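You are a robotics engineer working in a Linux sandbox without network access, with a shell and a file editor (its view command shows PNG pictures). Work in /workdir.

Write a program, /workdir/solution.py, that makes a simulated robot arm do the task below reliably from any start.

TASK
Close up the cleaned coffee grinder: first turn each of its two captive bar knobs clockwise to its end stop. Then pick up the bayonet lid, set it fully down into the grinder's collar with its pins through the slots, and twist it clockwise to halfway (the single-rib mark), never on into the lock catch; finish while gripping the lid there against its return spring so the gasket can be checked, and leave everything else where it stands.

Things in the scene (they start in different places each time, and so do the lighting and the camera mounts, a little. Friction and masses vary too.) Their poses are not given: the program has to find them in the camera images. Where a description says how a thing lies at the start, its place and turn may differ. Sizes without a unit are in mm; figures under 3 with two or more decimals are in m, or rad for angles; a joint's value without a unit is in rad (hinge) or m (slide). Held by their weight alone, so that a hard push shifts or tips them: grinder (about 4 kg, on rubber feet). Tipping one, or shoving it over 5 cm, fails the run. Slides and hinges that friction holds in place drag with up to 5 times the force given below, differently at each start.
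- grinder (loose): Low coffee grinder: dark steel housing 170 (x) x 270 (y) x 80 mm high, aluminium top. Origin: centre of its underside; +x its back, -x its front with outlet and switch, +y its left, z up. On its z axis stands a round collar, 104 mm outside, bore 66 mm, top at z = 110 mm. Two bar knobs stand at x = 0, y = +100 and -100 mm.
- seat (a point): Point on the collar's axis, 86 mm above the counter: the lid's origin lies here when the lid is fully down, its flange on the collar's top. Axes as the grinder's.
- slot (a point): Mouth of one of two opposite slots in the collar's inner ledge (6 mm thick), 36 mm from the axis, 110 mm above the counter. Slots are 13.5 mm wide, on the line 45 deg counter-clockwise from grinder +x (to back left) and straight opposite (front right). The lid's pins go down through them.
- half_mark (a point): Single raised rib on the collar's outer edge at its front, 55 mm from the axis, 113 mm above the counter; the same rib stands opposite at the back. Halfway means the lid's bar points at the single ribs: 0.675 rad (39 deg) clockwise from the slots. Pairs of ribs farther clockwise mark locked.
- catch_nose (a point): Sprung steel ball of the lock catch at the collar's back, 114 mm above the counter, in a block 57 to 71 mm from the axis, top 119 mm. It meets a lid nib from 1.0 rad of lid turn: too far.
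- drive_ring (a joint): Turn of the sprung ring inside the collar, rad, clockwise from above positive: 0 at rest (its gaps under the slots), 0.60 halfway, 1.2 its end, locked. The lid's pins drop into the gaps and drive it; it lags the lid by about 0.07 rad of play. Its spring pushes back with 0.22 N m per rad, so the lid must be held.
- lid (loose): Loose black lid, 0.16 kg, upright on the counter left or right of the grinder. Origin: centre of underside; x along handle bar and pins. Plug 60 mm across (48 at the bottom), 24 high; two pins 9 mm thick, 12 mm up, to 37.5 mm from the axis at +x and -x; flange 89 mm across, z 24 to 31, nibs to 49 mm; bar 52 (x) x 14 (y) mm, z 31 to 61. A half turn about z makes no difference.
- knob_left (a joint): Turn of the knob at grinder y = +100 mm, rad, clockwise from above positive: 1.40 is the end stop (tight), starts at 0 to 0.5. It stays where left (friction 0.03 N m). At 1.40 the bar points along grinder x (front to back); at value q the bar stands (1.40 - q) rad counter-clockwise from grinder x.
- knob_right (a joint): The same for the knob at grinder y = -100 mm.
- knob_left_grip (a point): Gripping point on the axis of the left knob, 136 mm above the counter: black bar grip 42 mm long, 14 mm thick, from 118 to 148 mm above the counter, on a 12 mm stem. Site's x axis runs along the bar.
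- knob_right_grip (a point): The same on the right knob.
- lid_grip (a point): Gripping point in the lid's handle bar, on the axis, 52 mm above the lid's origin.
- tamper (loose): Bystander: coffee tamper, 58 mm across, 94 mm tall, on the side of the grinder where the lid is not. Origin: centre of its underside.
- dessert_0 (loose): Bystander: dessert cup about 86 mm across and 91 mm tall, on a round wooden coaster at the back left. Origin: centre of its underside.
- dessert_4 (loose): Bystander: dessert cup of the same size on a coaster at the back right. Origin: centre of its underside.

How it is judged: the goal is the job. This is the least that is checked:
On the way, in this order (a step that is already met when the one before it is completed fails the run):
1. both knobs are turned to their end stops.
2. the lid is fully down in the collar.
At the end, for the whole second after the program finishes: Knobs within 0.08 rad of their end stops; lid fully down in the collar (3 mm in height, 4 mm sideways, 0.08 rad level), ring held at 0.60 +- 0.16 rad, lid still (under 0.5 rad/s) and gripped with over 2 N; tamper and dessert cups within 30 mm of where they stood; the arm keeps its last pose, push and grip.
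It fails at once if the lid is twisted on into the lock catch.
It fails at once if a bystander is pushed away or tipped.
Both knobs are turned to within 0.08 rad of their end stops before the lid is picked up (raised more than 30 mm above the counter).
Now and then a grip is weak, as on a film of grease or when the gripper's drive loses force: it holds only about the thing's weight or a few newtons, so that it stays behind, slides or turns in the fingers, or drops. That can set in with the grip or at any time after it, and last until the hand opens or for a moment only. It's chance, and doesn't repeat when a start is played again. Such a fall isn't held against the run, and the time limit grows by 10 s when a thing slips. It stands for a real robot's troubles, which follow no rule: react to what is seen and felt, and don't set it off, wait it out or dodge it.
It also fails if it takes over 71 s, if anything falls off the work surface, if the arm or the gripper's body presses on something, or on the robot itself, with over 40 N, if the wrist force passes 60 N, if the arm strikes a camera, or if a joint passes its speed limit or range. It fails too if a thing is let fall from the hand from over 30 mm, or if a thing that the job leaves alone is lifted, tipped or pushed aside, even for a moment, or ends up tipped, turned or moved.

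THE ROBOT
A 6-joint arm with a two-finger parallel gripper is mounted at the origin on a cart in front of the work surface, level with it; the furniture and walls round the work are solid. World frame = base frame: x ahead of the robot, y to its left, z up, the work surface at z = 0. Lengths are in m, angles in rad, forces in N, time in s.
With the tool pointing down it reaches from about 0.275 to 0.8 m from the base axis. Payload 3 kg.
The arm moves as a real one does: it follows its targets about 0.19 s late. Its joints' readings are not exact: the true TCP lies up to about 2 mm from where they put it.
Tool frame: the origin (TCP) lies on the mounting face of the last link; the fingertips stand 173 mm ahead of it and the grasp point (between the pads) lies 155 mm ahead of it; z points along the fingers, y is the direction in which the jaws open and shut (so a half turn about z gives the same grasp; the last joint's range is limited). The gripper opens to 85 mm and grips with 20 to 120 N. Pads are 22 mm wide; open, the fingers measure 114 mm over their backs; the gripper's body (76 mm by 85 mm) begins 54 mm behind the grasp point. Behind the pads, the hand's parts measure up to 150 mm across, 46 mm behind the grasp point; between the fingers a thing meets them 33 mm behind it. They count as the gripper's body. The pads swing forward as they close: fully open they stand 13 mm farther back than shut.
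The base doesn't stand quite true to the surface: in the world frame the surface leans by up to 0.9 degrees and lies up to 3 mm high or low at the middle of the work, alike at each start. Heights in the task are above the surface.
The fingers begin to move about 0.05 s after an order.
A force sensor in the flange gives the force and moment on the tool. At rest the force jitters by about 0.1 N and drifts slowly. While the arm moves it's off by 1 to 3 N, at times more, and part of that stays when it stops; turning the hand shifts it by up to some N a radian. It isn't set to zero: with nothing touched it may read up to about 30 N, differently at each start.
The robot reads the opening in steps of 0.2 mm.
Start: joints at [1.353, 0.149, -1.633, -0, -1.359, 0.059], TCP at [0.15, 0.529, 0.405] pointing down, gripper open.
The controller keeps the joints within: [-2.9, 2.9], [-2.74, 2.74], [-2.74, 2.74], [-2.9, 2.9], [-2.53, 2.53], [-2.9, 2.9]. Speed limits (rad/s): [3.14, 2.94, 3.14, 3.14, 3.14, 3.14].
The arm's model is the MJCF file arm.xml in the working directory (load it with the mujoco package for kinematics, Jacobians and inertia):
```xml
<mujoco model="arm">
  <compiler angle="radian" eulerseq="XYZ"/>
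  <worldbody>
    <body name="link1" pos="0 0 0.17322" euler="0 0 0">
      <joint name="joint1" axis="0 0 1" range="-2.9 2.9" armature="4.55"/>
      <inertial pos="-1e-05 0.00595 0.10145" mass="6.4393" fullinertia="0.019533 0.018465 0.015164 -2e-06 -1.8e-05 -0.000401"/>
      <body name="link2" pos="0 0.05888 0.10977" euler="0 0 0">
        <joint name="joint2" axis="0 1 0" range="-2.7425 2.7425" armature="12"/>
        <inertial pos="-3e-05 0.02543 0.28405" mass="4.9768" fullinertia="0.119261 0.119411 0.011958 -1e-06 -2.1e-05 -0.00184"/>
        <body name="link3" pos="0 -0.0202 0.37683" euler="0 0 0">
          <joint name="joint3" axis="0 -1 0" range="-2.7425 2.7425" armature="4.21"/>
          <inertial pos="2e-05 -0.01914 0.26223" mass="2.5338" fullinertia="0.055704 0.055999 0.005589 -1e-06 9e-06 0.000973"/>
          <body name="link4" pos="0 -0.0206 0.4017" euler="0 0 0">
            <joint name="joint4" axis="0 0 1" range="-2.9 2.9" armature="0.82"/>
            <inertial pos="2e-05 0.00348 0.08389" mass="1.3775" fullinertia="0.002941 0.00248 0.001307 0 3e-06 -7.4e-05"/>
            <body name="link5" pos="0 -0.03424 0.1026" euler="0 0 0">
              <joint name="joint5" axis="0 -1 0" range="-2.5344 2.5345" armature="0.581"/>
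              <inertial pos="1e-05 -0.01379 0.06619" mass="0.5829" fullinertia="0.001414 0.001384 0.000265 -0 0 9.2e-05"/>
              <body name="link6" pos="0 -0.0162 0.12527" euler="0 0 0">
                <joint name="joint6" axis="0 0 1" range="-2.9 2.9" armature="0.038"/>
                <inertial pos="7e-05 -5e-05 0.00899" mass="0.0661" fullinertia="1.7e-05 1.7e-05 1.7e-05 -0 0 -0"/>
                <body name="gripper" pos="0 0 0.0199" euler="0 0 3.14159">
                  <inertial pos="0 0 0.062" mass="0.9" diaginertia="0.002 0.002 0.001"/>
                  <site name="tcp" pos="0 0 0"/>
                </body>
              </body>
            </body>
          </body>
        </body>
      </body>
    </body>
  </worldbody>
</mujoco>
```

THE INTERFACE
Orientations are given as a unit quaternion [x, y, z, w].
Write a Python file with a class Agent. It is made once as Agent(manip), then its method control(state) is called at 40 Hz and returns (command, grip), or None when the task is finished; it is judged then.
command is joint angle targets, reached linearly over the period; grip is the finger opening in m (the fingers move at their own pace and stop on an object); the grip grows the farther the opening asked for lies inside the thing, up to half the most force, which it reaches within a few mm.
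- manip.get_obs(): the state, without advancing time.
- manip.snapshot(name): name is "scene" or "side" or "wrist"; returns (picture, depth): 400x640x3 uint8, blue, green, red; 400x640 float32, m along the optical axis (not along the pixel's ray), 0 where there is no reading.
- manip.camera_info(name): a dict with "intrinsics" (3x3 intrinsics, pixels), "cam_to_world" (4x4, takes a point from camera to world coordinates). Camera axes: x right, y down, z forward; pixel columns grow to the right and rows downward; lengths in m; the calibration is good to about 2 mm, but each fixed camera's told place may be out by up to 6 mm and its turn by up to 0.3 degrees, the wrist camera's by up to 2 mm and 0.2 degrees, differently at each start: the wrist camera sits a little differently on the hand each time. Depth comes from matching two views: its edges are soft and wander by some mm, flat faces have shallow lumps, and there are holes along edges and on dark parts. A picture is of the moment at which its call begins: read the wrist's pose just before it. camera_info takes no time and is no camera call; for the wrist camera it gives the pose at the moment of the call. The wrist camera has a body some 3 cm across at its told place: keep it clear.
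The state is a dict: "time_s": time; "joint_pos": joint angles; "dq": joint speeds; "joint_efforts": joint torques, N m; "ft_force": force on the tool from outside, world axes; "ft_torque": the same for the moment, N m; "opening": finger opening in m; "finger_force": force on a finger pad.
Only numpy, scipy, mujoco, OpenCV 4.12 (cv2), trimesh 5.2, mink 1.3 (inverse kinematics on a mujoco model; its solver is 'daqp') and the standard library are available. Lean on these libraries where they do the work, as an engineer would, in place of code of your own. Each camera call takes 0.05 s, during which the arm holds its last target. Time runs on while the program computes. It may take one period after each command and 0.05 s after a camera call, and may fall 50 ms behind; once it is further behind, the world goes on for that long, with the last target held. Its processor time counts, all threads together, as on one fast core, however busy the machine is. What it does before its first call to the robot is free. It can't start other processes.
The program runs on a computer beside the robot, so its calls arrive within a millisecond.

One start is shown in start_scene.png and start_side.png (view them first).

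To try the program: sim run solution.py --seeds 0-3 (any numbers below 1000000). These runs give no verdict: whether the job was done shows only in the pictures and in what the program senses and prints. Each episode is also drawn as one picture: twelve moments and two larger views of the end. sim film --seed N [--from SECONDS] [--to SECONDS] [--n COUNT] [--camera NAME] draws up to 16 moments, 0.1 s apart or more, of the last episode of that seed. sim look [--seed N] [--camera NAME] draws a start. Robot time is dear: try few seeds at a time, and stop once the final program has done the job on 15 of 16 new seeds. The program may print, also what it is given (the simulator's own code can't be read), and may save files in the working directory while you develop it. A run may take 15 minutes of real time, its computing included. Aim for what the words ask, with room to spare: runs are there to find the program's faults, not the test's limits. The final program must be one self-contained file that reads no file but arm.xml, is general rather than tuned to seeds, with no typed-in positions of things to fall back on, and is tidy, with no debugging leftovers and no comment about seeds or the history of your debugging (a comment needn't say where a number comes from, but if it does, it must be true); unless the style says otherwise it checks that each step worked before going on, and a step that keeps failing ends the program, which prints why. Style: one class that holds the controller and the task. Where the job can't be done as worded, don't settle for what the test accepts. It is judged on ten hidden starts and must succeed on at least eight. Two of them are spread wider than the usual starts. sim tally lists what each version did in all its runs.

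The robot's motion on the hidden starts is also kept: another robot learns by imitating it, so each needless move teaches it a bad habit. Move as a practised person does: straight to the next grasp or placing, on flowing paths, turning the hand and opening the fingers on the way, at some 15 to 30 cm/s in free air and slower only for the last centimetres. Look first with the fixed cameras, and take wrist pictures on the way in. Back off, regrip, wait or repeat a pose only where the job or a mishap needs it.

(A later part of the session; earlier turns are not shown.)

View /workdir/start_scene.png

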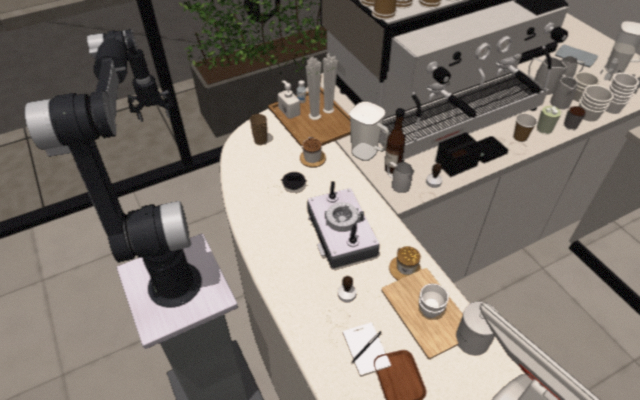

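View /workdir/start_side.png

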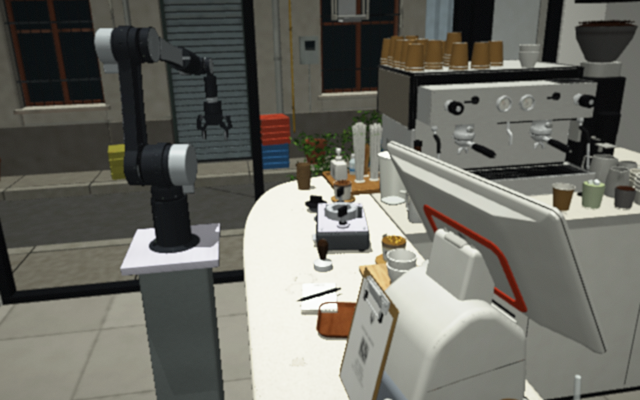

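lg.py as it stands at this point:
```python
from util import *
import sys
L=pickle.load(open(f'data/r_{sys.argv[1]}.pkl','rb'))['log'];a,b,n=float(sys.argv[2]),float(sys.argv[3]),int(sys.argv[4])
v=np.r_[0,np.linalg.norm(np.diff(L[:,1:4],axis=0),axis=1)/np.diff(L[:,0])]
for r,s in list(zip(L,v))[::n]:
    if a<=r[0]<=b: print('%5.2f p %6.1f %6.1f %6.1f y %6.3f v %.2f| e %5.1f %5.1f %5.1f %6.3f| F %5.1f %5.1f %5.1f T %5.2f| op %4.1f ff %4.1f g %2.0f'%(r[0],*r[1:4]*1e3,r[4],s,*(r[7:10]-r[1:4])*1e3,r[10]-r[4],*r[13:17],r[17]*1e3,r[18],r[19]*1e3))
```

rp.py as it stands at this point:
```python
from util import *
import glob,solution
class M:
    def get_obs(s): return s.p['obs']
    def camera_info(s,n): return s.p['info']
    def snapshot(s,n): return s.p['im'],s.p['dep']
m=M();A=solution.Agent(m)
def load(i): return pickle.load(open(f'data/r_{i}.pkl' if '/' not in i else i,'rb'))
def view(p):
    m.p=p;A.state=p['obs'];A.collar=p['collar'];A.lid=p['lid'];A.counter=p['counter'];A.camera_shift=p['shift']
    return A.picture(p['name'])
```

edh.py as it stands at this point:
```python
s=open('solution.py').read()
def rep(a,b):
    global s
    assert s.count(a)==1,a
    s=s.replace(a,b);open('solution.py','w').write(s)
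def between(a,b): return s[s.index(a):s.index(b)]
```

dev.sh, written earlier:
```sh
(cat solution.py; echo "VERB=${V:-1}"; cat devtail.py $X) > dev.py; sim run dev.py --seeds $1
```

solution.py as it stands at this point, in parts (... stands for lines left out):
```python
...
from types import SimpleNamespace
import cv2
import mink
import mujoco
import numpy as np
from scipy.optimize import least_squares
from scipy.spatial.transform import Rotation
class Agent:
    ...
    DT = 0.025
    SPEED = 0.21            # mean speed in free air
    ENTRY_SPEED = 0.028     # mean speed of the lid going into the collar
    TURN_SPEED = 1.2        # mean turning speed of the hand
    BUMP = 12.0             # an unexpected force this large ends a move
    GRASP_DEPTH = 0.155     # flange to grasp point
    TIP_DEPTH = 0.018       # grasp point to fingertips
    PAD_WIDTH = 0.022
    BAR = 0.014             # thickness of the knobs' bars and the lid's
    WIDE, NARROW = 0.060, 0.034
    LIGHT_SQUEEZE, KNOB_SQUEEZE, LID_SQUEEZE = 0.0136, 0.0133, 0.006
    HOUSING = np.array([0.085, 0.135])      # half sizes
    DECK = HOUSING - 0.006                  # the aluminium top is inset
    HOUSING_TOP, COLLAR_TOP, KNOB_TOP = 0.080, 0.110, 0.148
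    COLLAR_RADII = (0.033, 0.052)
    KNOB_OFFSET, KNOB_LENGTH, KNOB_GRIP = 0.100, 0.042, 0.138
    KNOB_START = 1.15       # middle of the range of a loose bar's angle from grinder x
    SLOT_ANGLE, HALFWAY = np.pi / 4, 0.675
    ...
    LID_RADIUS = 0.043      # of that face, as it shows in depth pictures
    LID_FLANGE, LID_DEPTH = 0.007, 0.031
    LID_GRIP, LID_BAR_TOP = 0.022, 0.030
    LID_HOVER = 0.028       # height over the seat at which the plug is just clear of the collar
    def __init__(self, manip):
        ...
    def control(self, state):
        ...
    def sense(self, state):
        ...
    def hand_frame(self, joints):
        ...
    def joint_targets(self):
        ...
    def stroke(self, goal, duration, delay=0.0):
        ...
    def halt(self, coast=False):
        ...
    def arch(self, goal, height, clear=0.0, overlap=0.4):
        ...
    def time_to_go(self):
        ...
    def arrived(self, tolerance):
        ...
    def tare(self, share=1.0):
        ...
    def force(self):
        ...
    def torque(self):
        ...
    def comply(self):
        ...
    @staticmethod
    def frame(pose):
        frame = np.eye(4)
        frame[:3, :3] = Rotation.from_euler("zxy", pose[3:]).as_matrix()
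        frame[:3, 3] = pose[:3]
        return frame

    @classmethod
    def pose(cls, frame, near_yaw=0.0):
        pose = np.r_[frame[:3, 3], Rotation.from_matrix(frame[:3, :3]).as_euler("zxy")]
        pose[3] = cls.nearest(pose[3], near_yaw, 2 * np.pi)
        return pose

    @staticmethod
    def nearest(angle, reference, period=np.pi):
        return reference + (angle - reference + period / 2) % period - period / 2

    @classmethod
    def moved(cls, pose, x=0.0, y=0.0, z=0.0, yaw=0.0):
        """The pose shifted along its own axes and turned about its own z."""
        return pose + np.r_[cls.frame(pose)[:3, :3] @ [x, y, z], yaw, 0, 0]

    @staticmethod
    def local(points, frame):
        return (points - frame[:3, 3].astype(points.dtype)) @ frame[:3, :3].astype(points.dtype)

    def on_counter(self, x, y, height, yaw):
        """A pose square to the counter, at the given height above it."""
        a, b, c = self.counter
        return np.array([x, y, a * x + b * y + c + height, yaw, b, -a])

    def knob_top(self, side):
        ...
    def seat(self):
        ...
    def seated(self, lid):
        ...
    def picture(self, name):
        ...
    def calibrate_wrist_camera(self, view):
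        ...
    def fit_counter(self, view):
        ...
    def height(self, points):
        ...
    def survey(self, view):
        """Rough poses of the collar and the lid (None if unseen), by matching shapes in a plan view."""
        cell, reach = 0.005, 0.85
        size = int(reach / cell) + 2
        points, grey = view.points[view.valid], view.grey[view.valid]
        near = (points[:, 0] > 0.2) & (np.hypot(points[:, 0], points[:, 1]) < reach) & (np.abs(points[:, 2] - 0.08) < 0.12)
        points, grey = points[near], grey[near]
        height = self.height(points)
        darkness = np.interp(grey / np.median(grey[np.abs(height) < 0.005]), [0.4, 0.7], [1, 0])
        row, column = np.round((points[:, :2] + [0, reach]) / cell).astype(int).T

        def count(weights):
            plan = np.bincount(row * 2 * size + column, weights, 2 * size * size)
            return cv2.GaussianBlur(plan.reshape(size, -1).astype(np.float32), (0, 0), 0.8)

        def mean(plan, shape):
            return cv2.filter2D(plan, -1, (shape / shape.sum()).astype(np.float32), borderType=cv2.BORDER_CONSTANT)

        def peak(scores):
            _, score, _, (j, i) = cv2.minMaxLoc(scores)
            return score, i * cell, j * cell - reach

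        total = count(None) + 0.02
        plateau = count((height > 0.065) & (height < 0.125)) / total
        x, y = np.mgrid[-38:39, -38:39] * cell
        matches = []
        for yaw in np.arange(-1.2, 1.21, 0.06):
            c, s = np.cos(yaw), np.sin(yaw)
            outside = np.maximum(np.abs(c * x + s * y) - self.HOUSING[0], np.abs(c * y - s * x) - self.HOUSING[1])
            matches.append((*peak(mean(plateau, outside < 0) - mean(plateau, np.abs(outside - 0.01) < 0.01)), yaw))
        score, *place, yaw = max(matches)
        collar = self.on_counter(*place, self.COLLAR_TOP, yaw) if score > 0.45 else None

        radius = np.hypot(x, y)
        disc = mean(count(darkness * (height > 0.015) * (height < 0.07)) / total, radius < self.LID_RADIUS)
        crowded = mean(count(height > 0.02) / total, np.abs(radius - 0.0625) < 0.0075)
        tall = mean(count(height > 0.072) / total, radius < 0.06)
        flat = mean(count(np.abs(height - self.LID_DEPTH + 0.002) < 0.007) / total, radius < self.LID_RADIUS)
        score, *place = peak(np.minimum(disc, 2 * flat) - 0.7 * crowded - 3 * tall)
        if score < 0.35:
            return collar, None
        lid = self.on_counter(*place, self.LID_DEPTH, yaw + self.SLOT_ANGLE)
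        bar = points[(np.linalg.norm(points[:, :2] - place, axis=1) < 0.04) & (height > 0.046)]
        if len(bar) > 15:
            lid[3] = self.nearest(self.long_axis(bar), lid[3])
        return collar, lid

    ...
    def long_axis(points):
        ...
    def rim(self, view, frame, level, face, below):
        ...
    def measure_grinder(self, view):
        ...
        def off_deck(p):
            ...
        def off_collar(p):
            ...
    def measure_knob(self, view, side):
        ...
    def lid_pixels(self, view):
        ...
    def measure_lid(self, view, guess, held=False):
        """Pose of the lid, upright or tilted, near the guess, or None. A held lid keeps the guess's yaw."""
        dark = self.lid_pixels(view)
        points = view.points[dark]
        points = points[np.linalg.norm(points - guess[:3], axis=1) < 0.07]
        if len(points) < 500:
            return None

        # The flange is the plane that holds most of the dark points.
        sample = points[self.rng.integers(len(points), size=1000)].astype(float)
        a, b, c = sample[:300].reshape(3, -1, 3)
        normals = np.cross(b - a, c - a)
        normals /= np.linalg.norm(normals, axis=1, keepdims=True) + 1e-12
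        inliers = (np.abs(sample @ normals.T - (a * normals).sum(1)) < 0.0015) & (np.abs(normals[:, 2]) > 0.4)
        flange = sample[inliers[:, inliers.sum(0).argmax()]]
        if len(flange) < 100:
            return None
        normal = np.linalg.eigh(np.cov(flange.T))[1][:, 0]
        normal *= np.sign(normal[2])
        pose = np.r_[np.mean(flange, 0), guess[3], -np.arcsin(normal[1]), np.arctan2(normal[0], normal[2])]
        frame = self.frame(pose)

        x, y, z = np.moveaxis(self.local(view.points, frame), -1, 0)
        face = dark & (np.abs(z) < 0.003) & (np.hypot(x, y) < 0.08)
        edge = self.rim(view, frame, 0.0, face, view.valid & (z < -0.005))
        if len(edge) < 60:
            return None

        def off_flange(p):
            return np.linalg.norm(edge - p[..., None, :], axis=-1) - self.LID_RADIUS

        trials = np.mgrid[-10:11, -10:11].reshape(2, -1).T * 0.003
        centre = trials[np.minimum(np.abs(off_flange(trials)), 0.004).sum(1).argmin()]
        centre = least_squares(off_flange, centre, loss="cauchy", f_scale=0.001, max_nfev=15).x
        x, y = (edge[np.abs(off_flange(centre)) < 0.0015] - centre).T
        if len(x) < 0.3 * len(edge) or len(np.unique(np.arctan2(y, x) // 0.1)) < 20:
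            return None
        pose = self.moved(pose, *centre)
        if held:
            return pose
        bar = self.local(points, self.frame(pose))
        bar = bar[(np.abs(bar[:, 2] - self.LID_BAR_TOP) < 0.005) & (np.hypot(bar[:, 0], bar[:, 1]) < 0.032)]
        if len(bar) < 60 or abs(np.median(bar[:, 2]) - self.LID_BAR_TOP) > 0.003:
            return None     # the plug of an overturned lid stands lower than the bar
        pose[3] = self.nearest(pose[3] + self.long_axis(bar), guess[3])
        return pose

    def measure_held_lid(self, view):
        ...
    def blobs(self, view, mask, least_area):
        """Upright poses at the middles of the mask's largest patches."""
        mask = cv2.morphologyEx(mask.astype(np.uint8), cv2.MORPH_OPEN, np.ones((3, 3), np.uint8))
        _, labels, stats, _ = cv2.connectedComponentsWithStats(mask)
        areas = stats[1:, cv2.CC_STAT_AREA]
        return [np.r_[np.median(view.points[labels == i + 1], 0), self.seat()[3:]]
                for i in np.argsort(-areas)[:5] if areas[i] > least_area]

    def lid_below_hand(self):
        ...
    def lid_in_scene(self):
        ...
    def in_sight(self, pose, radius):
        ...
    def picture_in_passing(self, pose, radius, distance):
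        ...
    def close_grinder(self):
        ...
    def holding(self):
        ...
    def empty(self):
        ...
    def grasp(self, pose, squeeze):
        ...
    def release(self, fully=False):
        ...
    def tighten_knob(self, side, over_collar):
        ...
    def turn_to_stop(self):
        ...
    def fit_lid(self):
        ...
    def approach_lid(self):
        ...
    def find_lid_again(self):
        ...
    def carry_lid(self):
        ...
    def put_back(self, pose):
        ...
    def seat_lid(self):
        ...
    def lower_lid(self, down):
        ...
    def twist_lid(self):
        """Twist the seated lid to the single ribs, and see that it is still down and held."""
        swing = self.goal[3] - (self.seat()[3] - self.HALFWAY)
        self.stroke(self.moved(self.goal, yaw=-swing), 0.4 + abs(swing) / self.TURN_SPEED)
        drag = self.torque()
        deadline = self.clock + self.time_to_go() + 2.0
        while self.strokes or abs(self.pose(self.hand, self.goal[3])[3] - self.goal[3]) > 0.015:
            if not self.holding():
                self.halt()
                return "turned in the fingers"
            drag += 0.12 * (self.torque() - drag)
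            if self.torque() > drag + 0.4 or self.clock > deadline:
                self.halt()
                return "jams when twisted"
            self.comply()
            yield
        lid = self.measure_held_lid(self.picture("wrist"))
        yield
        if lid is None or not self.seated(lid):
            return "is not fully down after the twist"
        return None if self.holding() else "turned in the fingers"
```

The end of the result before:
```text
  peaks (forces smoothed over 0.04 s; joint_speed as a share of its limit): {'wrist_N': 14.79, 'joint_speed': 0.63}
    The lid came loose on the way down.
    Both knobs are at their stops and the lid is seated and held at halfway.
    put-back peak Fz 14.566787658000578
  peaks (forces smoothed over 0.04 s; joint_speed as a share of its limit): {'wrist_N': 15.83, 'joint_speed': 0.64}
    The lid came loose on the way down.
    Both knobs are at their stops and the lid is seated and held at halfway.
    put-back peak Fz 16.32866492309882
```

```bash
cd /workdir; sim run solution.py --seeds 300-307 | grep -v -e drawn -e printed; sim run solution.py --seeds 308-315 | grep -v -e drawn -e printed; python - <<'E'
import cv2,glob,numpy as np
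o=[];p=[]
for s in range(300,316):
    F=cv2.imread(glob.glob(f'pics/film_*_{s}.png')[0]);im=cv2.resize(F[675:,:600],(440,330),interpolation=cv2.INTER_AREA);cv2.putText(im,str(s),(380,20),0,0.6,(0,0,255),2);o.append(im)
    p.append(cv2.resize(np.hstack([F[50:200,90:240],F[500:650,990:1140]]),None,fx=1.5,fy=1.5))
for n,o in(('a',o),('b',p)): cv2.imwrite(f'pics/{n}.png',np.vstack([np.hstack(o[i:i+4]) for i in range(0,16,4)]))
E
sim tally | tail -25
```

View /workdir/pics/a.png

View /workdir/pics/b.png

```text
seed 300: ran (19.42 s, 0.17 s of it while the program computed)
  peaks (forces smoothed over 0.04 s; joint_speed as a share of its limit): {'wrist_N': 21.23, 'joint_speed': 0.47}
    Both knobs are at their stops and the lid is seated and held at halfway.
seed 301: ran (18.47 s, 0.17 s of it while the program computed)
  peaks (forces smoothed over 0.04 s; joint_speed as a share of its limit): {'wrist_N': 42.3, 'joint_speed': 0.71}
    Both knobs are at their stops and the lid is seated and held at halfway.
seed 302: ran (20.86 s, 0.18 s of it while the program computed)
  peaks (forces smoothed over 0.04 s; joint_speed as a share of its limit): {'wrist_N': 21.12, 'joint_speed': 0.49}
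    Both knobs are at their stops and the lid is seated and held at halfway.
seed 303: ran (22.07 s, 0.17 s of it while the program computed)
  peaks (forces smoothed over 0.04 s; joint_speed as a share of its limit): {'wrist_N': 16.44, 'joint_speed': 0.48}
    The lid came loose as it was lifted.
    Both knobs are at their stops and the lid is seated and held at halfway.
seed 304: ran (18.15 s, 0.17 s of it while the program computed)
  peaks (forces smoothed over 0.04 s; joint_speed as a share of its limit): {'wrist_N': 21.92, 'joint_speed': 0.63}
    Both knobs are at their stops and the lid is seated and held at halfway.
seed 305: ran (17.01 s, 0.18 s of it while the program computed)
  peaks (forces smoothed over 0.04 s; joint_speed as a share of its limit): {'wrist_N': 14.81, 'joint_speed': 0.64}
    Both knobs are at their stops and the lid is seated and held at halfway.
seed 306: ran (21.62 s, 0.19 s of it while the program computed)
  peaks (forces smoothed over 0.04 s; joint_speed as a share of its limit): {'wrist_N': 26.02, 'joint_speed': 0.49}
    The lid came loose as it was lifted.
    Both knobs are at their stops and the lid is seated and held at halfway.
seed 307: ran (17.95 s, 0.17 s of it while the program computed)
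  peaks (forces smoothed over 0.04 s; joint_speed as a share of its limit): {'wrist_N': 27.89, 'joint_speed': 0.49}
    Both knobs are at their stops and the lid is seated and held at halfway.
8 run
seed 308: ran (21.76 s, 0.18 s of it while the program computed)
  peaks (forces smoothed over 0.04 s; joint_speed as a share of its limit): {'wrist_N': 19.21, 'joint_speed': 0.5}
    Both knobs are at their stops and the lid is seated and held at halfway.
seed 309: ran (17.85 s, 0.17 s of it while the program computed)
  peaks (forces smoothed over 0.04 s; joint_speed as a share of its limit): {'wrist_N': 22.95, 'joint_speed': 0.65}
    Both knobs are at their stops and the lid is seated and held at halfway.
seed 310: ran (20.18 s, 0.18 s of it while the program computed)
  peaks (forces smoothed over 0.04 s; joint_speed as a share of its limit): {'wrist_N': 21.81, 'joint_speed': 0.49}
    The lid came loose as it was lifted.
    Both knobs are at their stops and the lid is seated and held at halfway.
seed 311: ran (20.26 s, 0.18 s of it while the program computed)
  peaks (forces smoothed over 0.04 s; joint_speed as a share of its limit): {'wrist_N': 16.44, 'joint_speed': 0.5}
    Both knobs are at their stops and the lid is seated and held at halfway.
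seed 312: ran (21.37 s, 0.17 s of it while the program computed)
  peaks (forces smoothed over 0.04 s; joint_speed as a share of its limit): {'wrist_N': 28.75, 'joint_speed': 0.49}
    Both knobs are at their stops and the lid is seated and held at halfway.
seed 313: ran (18.53 s, 0.18 s of it while the program computed)
  peaks (forces smoothed over 0.04 s; joint_speed as a share of its limit): {'wrist_N': 13.49, 'joint_speed': 0.57}
    Both knobs are at their stops and the lid is seated and held at halfway.
seed 314: ran (19.61 s, 0.18 s of it while the program computed)
  peaks (forces smoothed over 0.04 s; joint_speed as a share of its limit): {'wrist_N': 24.32, 'joint_speed': 0.5}
    Both knobs are at their stops and the lid is seated and held at halfway.
seed 315: ran (18.88 s, 0.18 s of it while the program computed)
  peaks (forces smoothed over 0.04 s; joint_speed as a share of its limit): {'wrist_N': 17.49, 'joint_speed': 0.47}
    Both knobs are at their stops and the lid is seated and held at halfway.
8 run
versions 1-8: 43 runs
version 9, dev.py: 8 runs, on seeds 20-27; peak wrist force 28 N, highest fall 0 mm, largest shift of a thing to be left alone 0 mm
version 10, dev.py: 6 runs, on seeds 5,7-11; peak wrist force 28 N, highest fall 130 mm, largest shift of a thing to be left alone 0 mm
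version 11, dev.py: 2 runs, on seeds 5,10; peak wrist force 27 N, highest fall 33 mm, largest shift of a thing to be left alone 0 mm
version 12, solution.py: 8 runs, on seeds 100-107; peak wrist force 27 N, highest fall 0 mm, largest shift of a thing to be left alone 0 mm
version 13, solution.py: 16 runs, on seeds 200-215; peak wrist force 57 N, highest fall 1 mm, largest shift of a thing to be left alone 0 mm
version 14, dev.py: 1 runs, on seeds 201; peak wrist force 36 N, highest fall 0 mm, largest shift of a thing to be left alone 0 mm
version 15, dev.py: 1 runs, on seeds 201; peak wrist force 70 N, highest fall 0 mm, largest shift of a thing to be left alone 0 mm
version 16, dev.py: 2 runs, on seeds 201-202; peak wrist force 49 N, highest fall 1 mm, largest shift of a thing to be left alone 0 mm
version 17, dev.py: 2 runs, on seeds 201-202; peak wrist force 36 N, highest fall 0 mm, largest shift of a thing to be left alone 0 mm
version 18, dev.py: 2 runs, on seeds 201,203; peak wrist force 36 N, highest fall 0 mm, largest shift of a thing to be left alone 0 mm
version 19, dev.py: 2 runs, on seeds 202-203; peak wrist force 16 N, highest fall 12 mm, largest shift of a thing to be left alone 0 mm
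version 20, solution.py as it stands: 16 runs, on seeds 300-315; peak wrist force 42 N, highest fall 1 mm, largest shift of a thing to be left alone 0 mm
```

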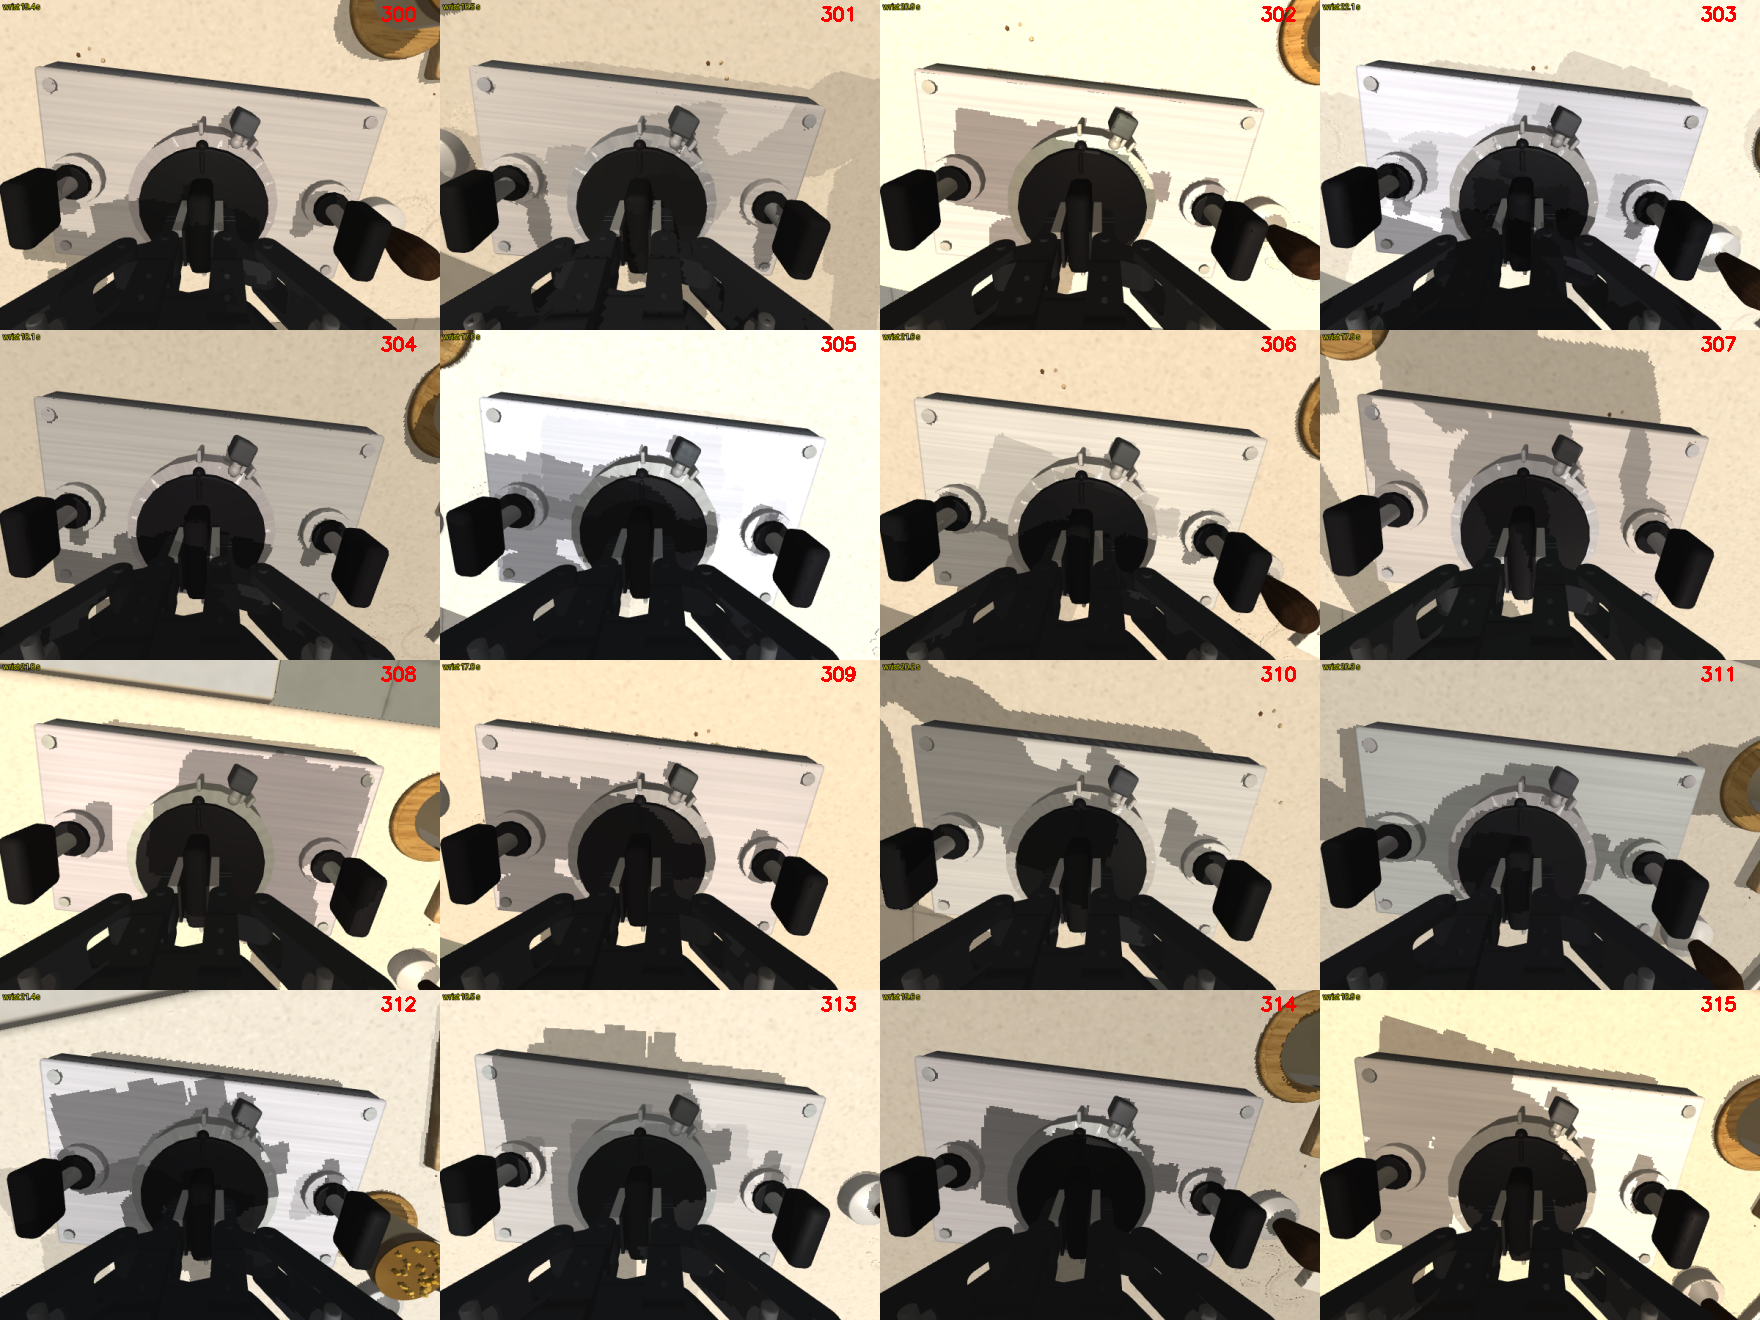

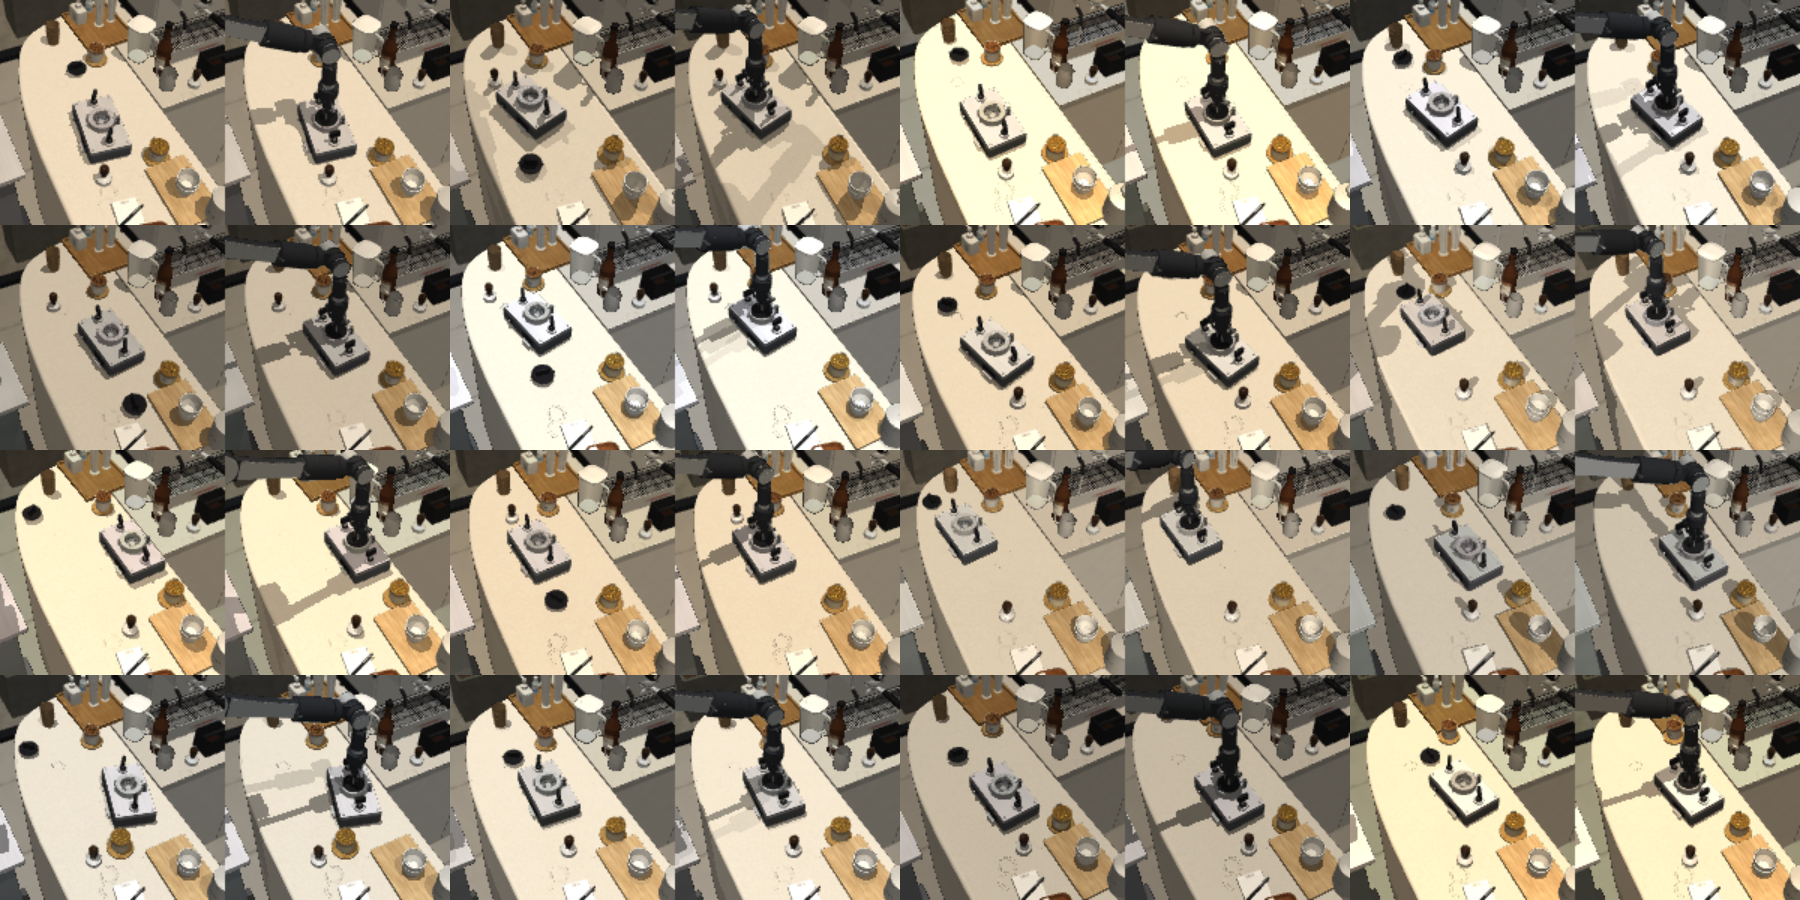

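```bash
cd /workdir; V=1 bash dev.sh 301 | grep -e peaks -e grasp -e stop -e _lid.None -e The -e Both; python - <<'E'
import pickle,glob,os,numpy as np
L=pickle.load(open(max(glob.glob('data/r_*'),key=os.path.getmtime),'rb'))['log'];F=np.linalg.norm(L[:,13:16],axis=1);i=F.argmax();print('peak at',L[i,0],L[i,13:16].round(1))
E
grep -n -i -e seed -e debug -e pickle -e 'open(' -e 'print(' solution.py; grep -c '^class ' solution.py; wc -l solution.py; sim tally | tail -2
```

```text
  peaks (forces smoothed over 0.04 s; joint_speed as a share of its limit): {'wrist_N': 41.57, 'joint_speed': 0.71}
    3.82 grasp None rel [0.0011 0.0988 0.0287 0.9721] F [-1.4 -1.2  4.2] T -0.15 op 0.0138 ff 20
    5.17 turn_to_stop None rel [ 0.0017  0.0975  0.0286 -0.0124] F [ 5.4 -4.4 13.7] T 0.03 op 0.0138 ff 21
    7.57 grasp None rel [-0.0007 -0.1     0.0286  1.0521] F [0.2 1.9 4.3] T -0.11 op 0.0138 ff 20
    8.97 turn_to_stop None rel [-0.0001 -0.1011  0.0287 -0.0078] F [ 1.3 -4.7  1.9] T 0.02 op 0.0138 ff 20
    12.69 grasp None rel [-0.1711 -0.2124 -0.0577  2.3115] F [ 0.5 -7.8 36.2] T 0.02 op 0.0136 ff 59
    15.97 seat_lid None rel [-0.0012 -0.0012  0.0285  0.7857] F [-0.6  1.8  5.8] T 0.02 op 0.0130 ff 60
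    17.19 twist_lid None rel [-0.0011 -0.0006  0.0284  0.1171] F [-8.   7.5 20.1] T 0.08 op 0.0130 ff 62
    Both knobs are at their stops and the lid is seated and held at halfway.
peak at 12.8417 [-0.  -8.3 41.5]
84:            print(f"Giving up: {reason}.")
515:        print("Both knobs are at their stops and the lid is seated and held at halfway.")
581:            print(f"The {name} knob {trouble}.")
612:                print(f"The lid {trouble}.")
721:            print("The lid did not go fully down.")
1
769 solution.py
version 20, solution.py as it stands: 16 runs, on seeds 300-315; peak wrist force 42 N, highest fall 1 mm, largest shift of a thing to be left alone 0 mm
version 21, dev.py: 1 runs, on seeds 301; peak wrist force 42 N, highest fall 0 mm, largest shift of a thing to be left alone 0 mm
```

```bash
cd /workdir; f=$(ls -t data/r_* | head -1); id=${f#data/r_}; id=${id%.pkl}; python lg.py $id 9 13.2 5; python - <<E
from rp import *
P=load('$id')['pics'];p=P[5];v=view(p);print(p['obs']['time_s'],p['lid'],A.measure_lid(v,A.lid),A.counter)
v=view(P[6]);print(A.pose(np.linalg.inv(v.hand)@A.frame(A.measure_held_lid(v))))
E
```

```text
 9.07 p  514.0  -55.0  138.2 y  0.238 v 0.01| e   0.3  -0.1   0.7  0.014| F   0.0  -1.1   0.7 T -0.20| op 19.6 ff  0.0 g 60
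 9.19 p  513.4  -54.9  137.7 y  0.244 v 0.00| e   0.9  -0.1  14.9  0.009| F  -0.2   0.2   0.2 T -0.33| op 38.3 ff  0.0 g 60
 9.32 p  510.7  -54.8  138.4 y  0.249 v 0.06| e   3.4  -0.3  36.3  0.005| F  -0.2   0.1  -0.7 T -0.33| op 56.9 ff  0.0 g 60
 9.44 p  510.1  -54.9  155.3 y  0.253 v 0.19| e   2.3  -2.3  31.1  0.033| F  -0.4   0.0  -1.4 T -0.33| op 59.9 ff  0.0 g 60
 9.57 p  513.0  -55.8  177.0 y  0.273 v 0.14| e  -4.6  -5.7   9.5  0.083| F  -0.2   0.1   0.6 T -0.33| op 59.9 ff  0.0 g 60
 9.69 p  511.7  -59.0  185.4 y  0.323 v 0.06| e  -9.3  -9.2   1.1  0.141| F  -0.4   0.1  -0.6 T -0.31| op 59.9 ff  0.0 g 60
 9.82 p  510.0  -64.4  189.7 y  0.408 v 0.06| e -15.4 -12.5  -3.3  0.195| F  -0.1   0.1  -0.7 T -0.28| op 59.9 ff  0.0 g 60
 9.94 p  503.2  -71.8  190.0 y  0.527 v 0.09| e -18.0 -15.6  -3.6  0.244| F  -0.2   0.1  -0.6 T -0.26| op 59.9 ff  0.0 g 60
10.07 p  494.5  -81.1  189.9 y  0.677 v 0.11| e -19.9 -18.1  -3.5  0.285| F  -0.2   0.1  -0.9 T -0.19| op 59.9 ff  0.0 g 60
10.19 p  484.4  -92.1  190.0 y  0.853 v 0.12| e -21.4 -20.1  -3.5  0.317| F  -0.1   0.0  -1.1 T -0.15| op 59.9 ff  0.0 g 60
10.32 p  473.2 -104.3  190.0 y  1.049 v 0.14| e -22.4 -21.3  -3.6  0.338| F  -0.1  -0.0   0.1 T -0.09| op 59.9 ff  0.0 g 60
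10.44 p  461.4 -117.3  190.1 y  1.258 v 0.14| e -22.8 -21.9  -3.6  0.348| F  -0.0  -0.1  -0.8 T -0.02| op 59.9 ff  0.0 g 60
10.57 p  449.3 -130.8  190.1 y  1.473 v 0.15| e -22.6 -21.7  -3.6  0.346| F  -0.0  -0.1   0.3 T  0.02| op 59.9 ff  0.0 g 60
10.69 p  437.3 -144.3  190.1 y  1.688 v 0.14| e -21.9 -20.7  -3.7  0.332| F  -0.0  -0.2   0.1 T  0.07| op 59.9 ff  0.0 g 60
10.82 p  425.8 -157.4  190.2 y  1.894 v 0.14| e -20.6 -19.0  -3.7  0.308| F  -0.1  -0.2  -0.1 T  0.10| op 59.9 ff  0.0 g 60
10.99 p  411.8 -173.3  190.3 y  2.140 v 0.10| e -17.3 -15.0  -4.8  0.253| F  -0.1  -0.0  -0.8 T  0.00| op 59.9 ff  0.0 g 60
11.12 p  403.6 -182.3  189.8 y  2.294 v 0.11| e -16.6 -14.3 -20.4  0.234| F  -0.1  -0.2   0.3 T  0.01| op 59.9 ff  0.0 g 60
11.24 p  394.3 -190.8  181.9 y  2.426 v 0.12| e -11.8 -10.8 -37.6  0.179| F  -0.1  -0.0  -0.6 T -0.01| op 59.9 ff  0.0 g 60
11.37 p  389.7 -197.9  165.9 y  2.496 v 0.18| e -10.5  -7.3 -56.1  0.146| F   0.1  -0.1   0.3 T  0.01| op 59.9 ff  0.0 g 60
11.49 p  386.3 -203.3  137.5 y  2.533 v 0.26| e  -9.1  -3.7 -58.5  0.112| F  -0.0  -0.3   0.3 T  0.00| op 59.9 ff  0.0 g 60
11.62 p  383.7 -206.3  104.9 y  2.552 v 0.25| e  -8.0  -2.2 -43.2  0.089| F   0.0  -0.3  -1.1 T  0.01| op 59.9 ff  0.0 g 60
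11.74 p  382.0 -207.2   80.1 y  2.563 v 0.16| e  -7.0  -2.0 -25.2  0.077| F   0.0  -0.3  -1.4 T -0.01| op 59.9 ff  0.0 g 60
11.87 p  381.1 -207.4   65.6 y  2.570 v 0.09| e  -6.1  -1.7 -10.7  0.071| F  -0.1  -0.3  -0.2 T -0.00| op 57.5 ff  0.0 g 34
11.99 p  379.0 -207.5   58.4 y  2.571 v 0.04| e  -4.0  -1.7  -3.5  0.070| F  -0.0  -0.3  -1.0 T -0.01| op 39.3 ff  0.0 g 34
12.12 p  378.0 -207.4   55.9 y  2.572 v 0.01| e  -3.0  -1.7  -1.0  0.069| F  -0.0  -0.2  -0.2 T  0.01| op 34.0 ff  0.0 g 34
12.24 p  377.5 -207.3   54.8 y  2.572 v 0.01| e  -2.5  -1.8   0.1  0.069| F  -0.0  -0.1   0.2 T -0.01| op 34.0 ff  0.0 g 34
12.37 p  377.1 -207.3   54.1 y  2.572 v 0.00| e  -2.1  -1.9   0.8  0.069| F  -0.0  -0.0   0.2 T  0.00| op 34.0 ff  0.0 g 34
12.49 p  376.9 -207.2   53.7 y  2.572 v 0.00| e  -1.9  -2.0   1.2  0.069| F  -0.0   0.0   0.0 T  0.00| op 34.0 ff  0.0 g  6
12.62 p  376.8 -207.2   53.6 y  2.572 v 0.00| e  -1.8  -1.9   1.3  0.069| F   0.1   0.4   0.3 T  0.00| op 16.9 ff  0.0 g  6
12.74 p  377.2 -207.4   53.9 y  2.572 v 0.00| e  -2.1  -1.7   4.8  0.069| F   0.1  -8.2  40.3 T  0.01| op 13.6 ff 59.8 g  6
12.87 p  377.2 -207.3   54.0 y  2.572 v 0.00| e  -2.1  -1.7  25.6  0.069| F  -0.2  -9.3  37.3 T  0.01| op 13.6 ff 57.9 g  6
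12.99 p  372.5 -206.2   60.1 y  2.570 v 0.11| e   2.5  -2.9  54.0  0.071| F  -0.1  -0.9  -2.2 T -0.00| op 13.0 ff 58.9 g  6
13.12 p  370.2 -206.5   83.8 y  2.564 v 0.25| e   6.8   1.6  69.9  0.051| F   0.1  -0.3  -4.4 T -0.01| op 13.0 ff 58.9 g  6
10.8667 [ 0.38   -0.205   0.0351  2.6489 -0.0105  0.0026] [ 0.3749 -0.2094  0.0329  2.6407 -0.0105  0.0063] [-0.0055 -0.008   0.0017]
[ 0.0022 -0.0008 -0.0212 -0.     -0.0195 -0.0206]
```

```bash
cd /workdir; python - <<'E'
from edh import *
rep('''    @classmethod
    def moved(''','''    @classmethod
    def bar_yaw(cls, place, yaw, wanted, leeway):
        """Of a bar's two grasps, the one nearer the wanted yaw that keeps the last joint within the leeway."""
        bearing = np.arctan2(place[1], place[0])
        spare = leeway - np.pi / 2
        return cls.nearest(yaw, np.clip(wanted, bearing - spare, bearing + spare))

    @classmethod
    def moved(''')
rep("lid[3] = self.nearest(self.long_axis(bar), lid[3])","lid[3] = self.bar_yaw(lid, self.long_axis(bar), yaw + self.SLOT_ANGLE / 2, leeway=2.3)")
rep("pose[3] = self.nearest(pose[3] + self.long_axis(bar), guess[3])","pose[3] = self.bar_yaw(pose, pose[3] + self.long_axis(bar), guess[3], leeway=2.7)")
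rep("0), self.seat()[3:]]","0), self.goal[3], self.collar[4:]]")
rep("swing = self.goal[3] - (self.seat()[3] - self.HALFWAY)","swing = self.nearest(self.goal[3] - self.seat()[3], 0.0) + self.HALFWAY")
E
V=1 bash dev.sh 301 | grep -e peaks -e grasp -e The -e Both; sim run solution.py --seeds 400-407 | grep -v -e drawn -e printed
```

```text
  peaks (forces smoothed over 0.04 s; joint_speed as a share of its limit): {'wrist_N': 21.05, 'joint_speed': 0.65}
    3.81 grasp None rel [0.001  0.0988 0.0287 0.9713] F [-3.7 -3.3  4.5] T -0.14 op 0.0138 ff 20
    7.53 grasp None rel [-0.0005 -0.0998  0.0288  1.0233] F [0.1 1.3 3.8] T 0.12 op 0.0138 ff 19
    11.41 grasp None rel [-0.1718 -0.2154 -0.0562 -0.7695] F [-1.1  2.6 20.3] T -0.01 op 0.0130 ff 63
    Both knobs are at their stops and the lid is seated and held at halfway.
seed 400: ran (20.87 s, 0.17 s of it while the program computed)
  peaks (forces smoothed over 0.04 s; joint_speed as a share of its limit): {'wrist_N': 29.99, 'joint_speed': 0.65}
    The lid came loose as it was lifted.
    Both knobs are at their stops and the lid is seated and held at halfway.
seed 401: ran (21.98 s, 0.18 s of it while the program computed)
  peaks (forces smoothed over 0.04 s; joint_speed as a share of its limit): {'wrist_N': 16.74, 'joint_speed': 0.48}
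    The lid came loose as it was lifted.
    The lid came loose as it was lifted.
    Both knobs are at their stops and the lid is seated and held at halfway.
seed 402: ran (18.27 s, 0.17 s of it while the program computed)
  peaks (forces smoothed over 0.04 s; joint_speed as a share of its limit): {'wrist_N': 17.03, 'joint_speed': 0.64}
    Both knobs are at their stops and the lid is seated and held at halfway.
seed 403: ran (18.66 s, 0.18 s of it while the program computed)
  peaks (forces smoothed over 0.04 s; joint_speed as a share of its limit): {'wrist_N': 26.28, 'joint_speed': 0.53}
    Both knobs are at their stops and the lid is seated and held at halfway.
seed 404: ran (18.21 s, 0.18 s of it while the program computed)
  peaks (forces smoothed over 0.04 s; joint_speed as a share of its limit): {'wrist_N': 28.3, 'joint_speed': 0.47}
    Both knobs are at their stops and the lid is seated and held at halfway.
seed 405: ran (17.82 s, 0.19 s of it while the program computed)
  peaks (forces smoothed over 0.04 s; joint_speed as a share of its limit): {'wrist_N': 13.66, 'joint_speed': 0.61}
    Both knobs are at their stops and the lid is seated and held at halfway.
seed 406: ran (20.46 s, 0.18 s of it while the program computed)
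  peaks (forces smoothed over 0.04 s; joint_speed as a share of its limit): {'wrist_N': 20.3, 'joint_speed': 0.47}
    Both knobs are at their stops and the lid is seated and held at halfway.
seed 407: ran (18.46 s, 0.18 s of it while the program computed)
  peaks (forces smoothed over 0.04 s; joint_speed as a share of its limit): {'wrist_N': 19.09, 'joint_speed': 0.55}
    Both knobs are at their stops and the lid is seated and held at halfway.
8 run
```

```bash
cd /workdir; sim run solution.py --seeds 408-415 | grep -v -e drawn -e printed; X=x2.py V=0 bash dev.sh 5,9 | grep -e '^seed.*ran' -e stopped -e peaks -e INJECT -e The -e Both -e Giving; python - <<'E'
import cv2,glob,numpy as np
o=[]
for s in range(400,416):
    F=cv2.imread(glob.glob(f'pics/film_*_{s}.png')[0]);im=cv2.resize(F[675:,:600],(400,300),interpolation=cv2.INTER_AREA);cv2.putText(im,str(s),(340,20),0,0.6,(0,0,255),2);o.append(im)
cv2.imwrite('pics/a.png',np.vstack([np.hstack(o[i:i+4]) for i in range(0,16,4)]))
E
sim tally | tail -3
```

View /workdir/pics/a.png

```text
seed 408: ran (18.25 s, 0.17 s of it while the program computed)
  peaks (forces smoothed over 0.04 s; joint_speed as a share of its limit): {'wrist_N': 19.88, 'joint_speed': 0.6}
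    Both knobs are at their stops and the lid is seated and held at halfway.
seed 409: ran (18.35 s, 0.17 s of it while the program computed)
  peaks (forces smoothed over 0.04 s; joint_speed as a share of its limit): {'wrist_N': 28.56, 'joint_speed': 0.61}
    Both knobs are at their stops and the lid is seated and held at halfway.
seed 410: ran (19.3 s, 0.17 s of it while the program computed)
  peaks (forces smoothed over 0.04 s; joint_speed as a share of its limit): {'wrist_N': 24.72, 'joint_speed': 0.62}
    Both knobs are at their stops and the lid is seated and held at halfway.
seed 411: ran (18.82 s, 0.17 s of it while the program computed)
  peaks (forces smoothed over 0.04 s; joint_speed as a share of its limit): {'wrist_N': 18.76, 'joint_speed': 0.63}
    Both knobs are at their stops and the lid is seated and held at halfway.
seed 412: ran (17.7 s, 0.17 s of it while the program computed)
  peaks (forces smoothed over 0.04 s; joint_speed as a share of its limit): {'wrist_N': 27.11, 'joint_speed': 0.48}
    Both knobs are at their stops and the lid is seated and held at halfway.
seed 413: ran (20.07 s, 0.17 s of it while the program computed)
  peaks (forces smoothed over 0.04 s; joint_speed as a share of its limit): {'wrist_N': 25.15, 'joint_speed': 0.62}
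    The lid came loose as it was lifted.
    Both knobs are at their stops and the lid is seated and held at halfway.
seed 414: ran (19.58 s, 0.18 s of it while the program computed)
  peaks (forces smoothed over 0.04 s; joint_speed as a share of its limit): {'wrist_N': 19.82, 'joint_speed': 0.48}
    Both knobs are at their stops and the lid is seated and held at halfway.
seed 415: ran (17.53 s, 0.18 s of it while the program computed)
  peaks (forces smoothed over 0.04 s; joint_speed as a share of its limit): {'wrist_N': 17.99, 'joint_speed': 0.65}
    Both knobs are at their stops and the lid is seated and held at halfway.
8 run
seed 5: ran (22.88 s, 0.18 s of it while the program computed)
  peaks (forces smoothed over 0.04 s; joint_speed as a share of its limit): {'wrist_N': 19.62, 'joint_speed': 0.5}
    INJECT knob 5.0583
    The right knob slipped in the fingers.
    INJECT twist 18.1333
    The lid turned in the fingers.
    Both knobs are at their stops and the lid is seated and held at halfway.
seed 9: ran (21.51 s, 0.18 s of it while the program computed)
  peaks (forces smoothed over 0.04 s; joint_speed as a share of its limit): {'wrist_N': 17.37, 'joint_speed': 0.62}
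    INJECT drop 14.4083
    The lid slipped out of the fingers.
    Both knobs are at their stops and the lid is seated and held at halfway.
version 22, dev.py: 1 runs, on seeds 301; peak wrist force 21 N, highest fall 0 mm, largest shift of a thing to be left alone 0 mm
version 23, solution.py as it stands: 16 runs, on seeds 400-415; peak wrist force 30 N, highest fall 0 mm, largest shift of a thing to be left alone 0 mm
version 24, dev.py: 2 runs, on seeds 5,9; peak wrist force 20 N, highest fall 34 mm, largest shift of a thing to be left alone 0 mm
```

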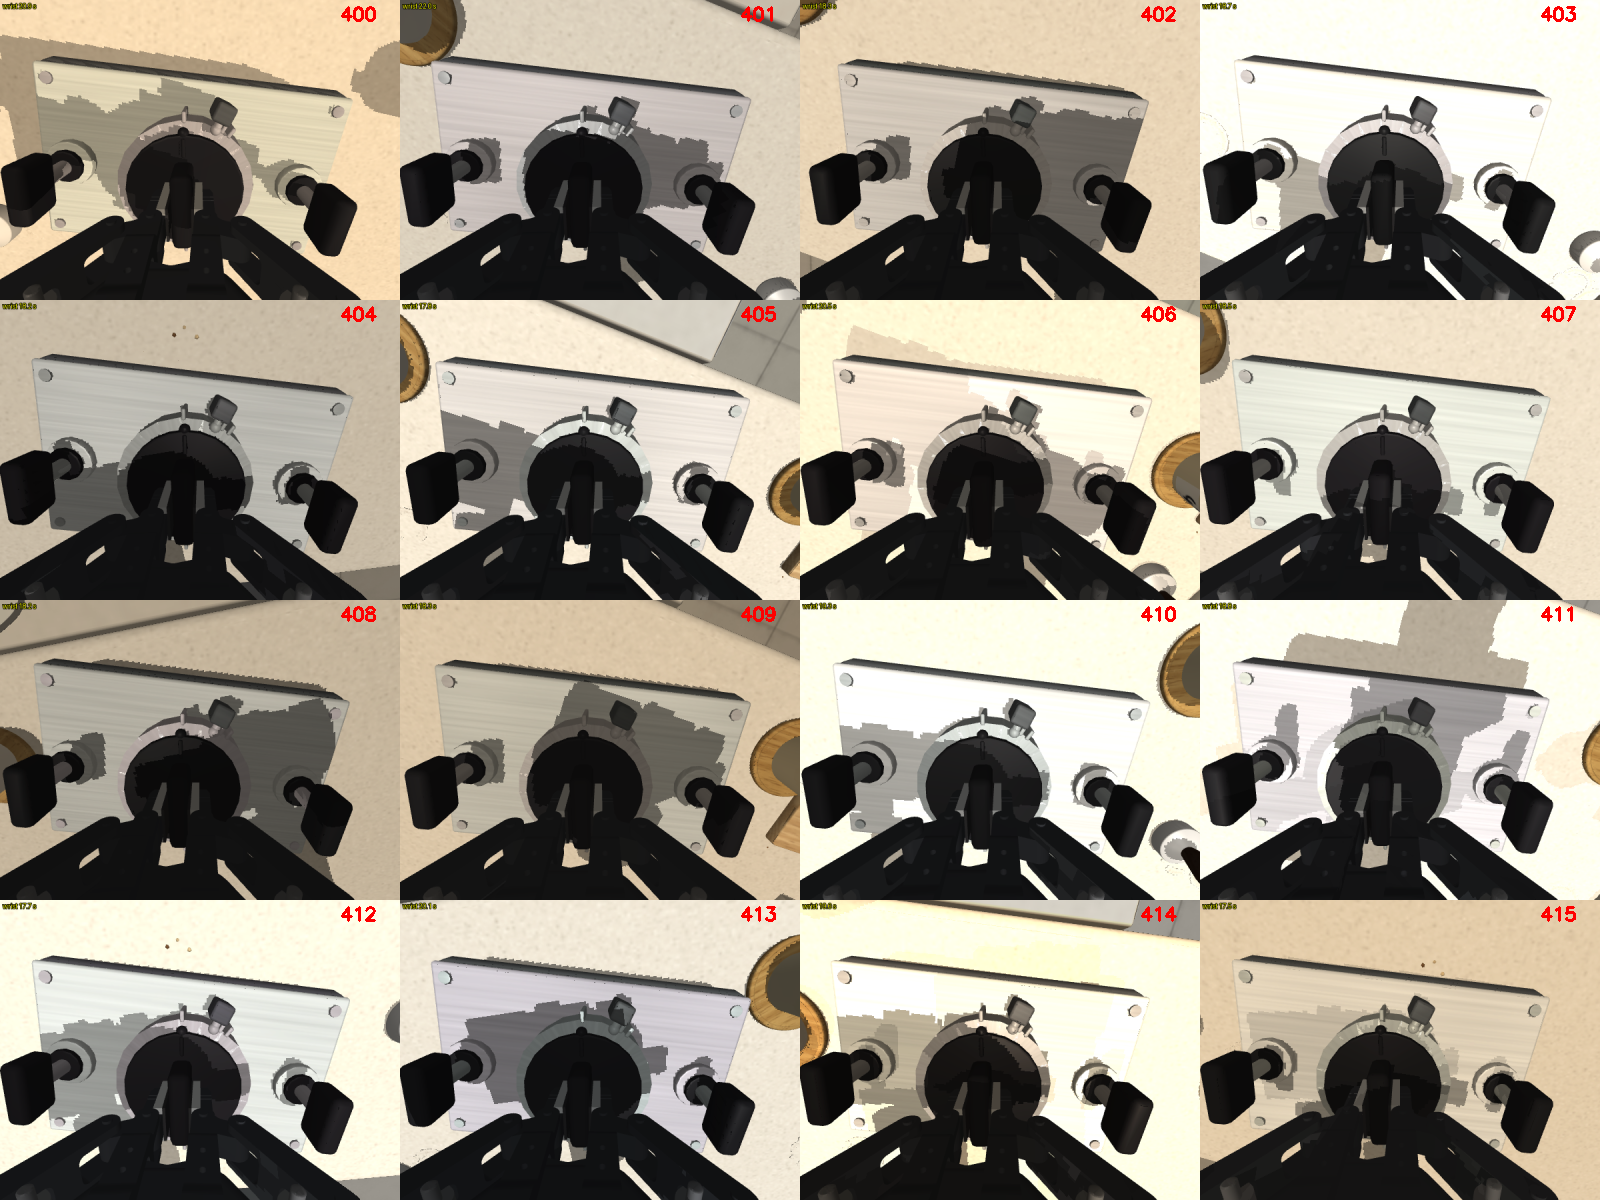

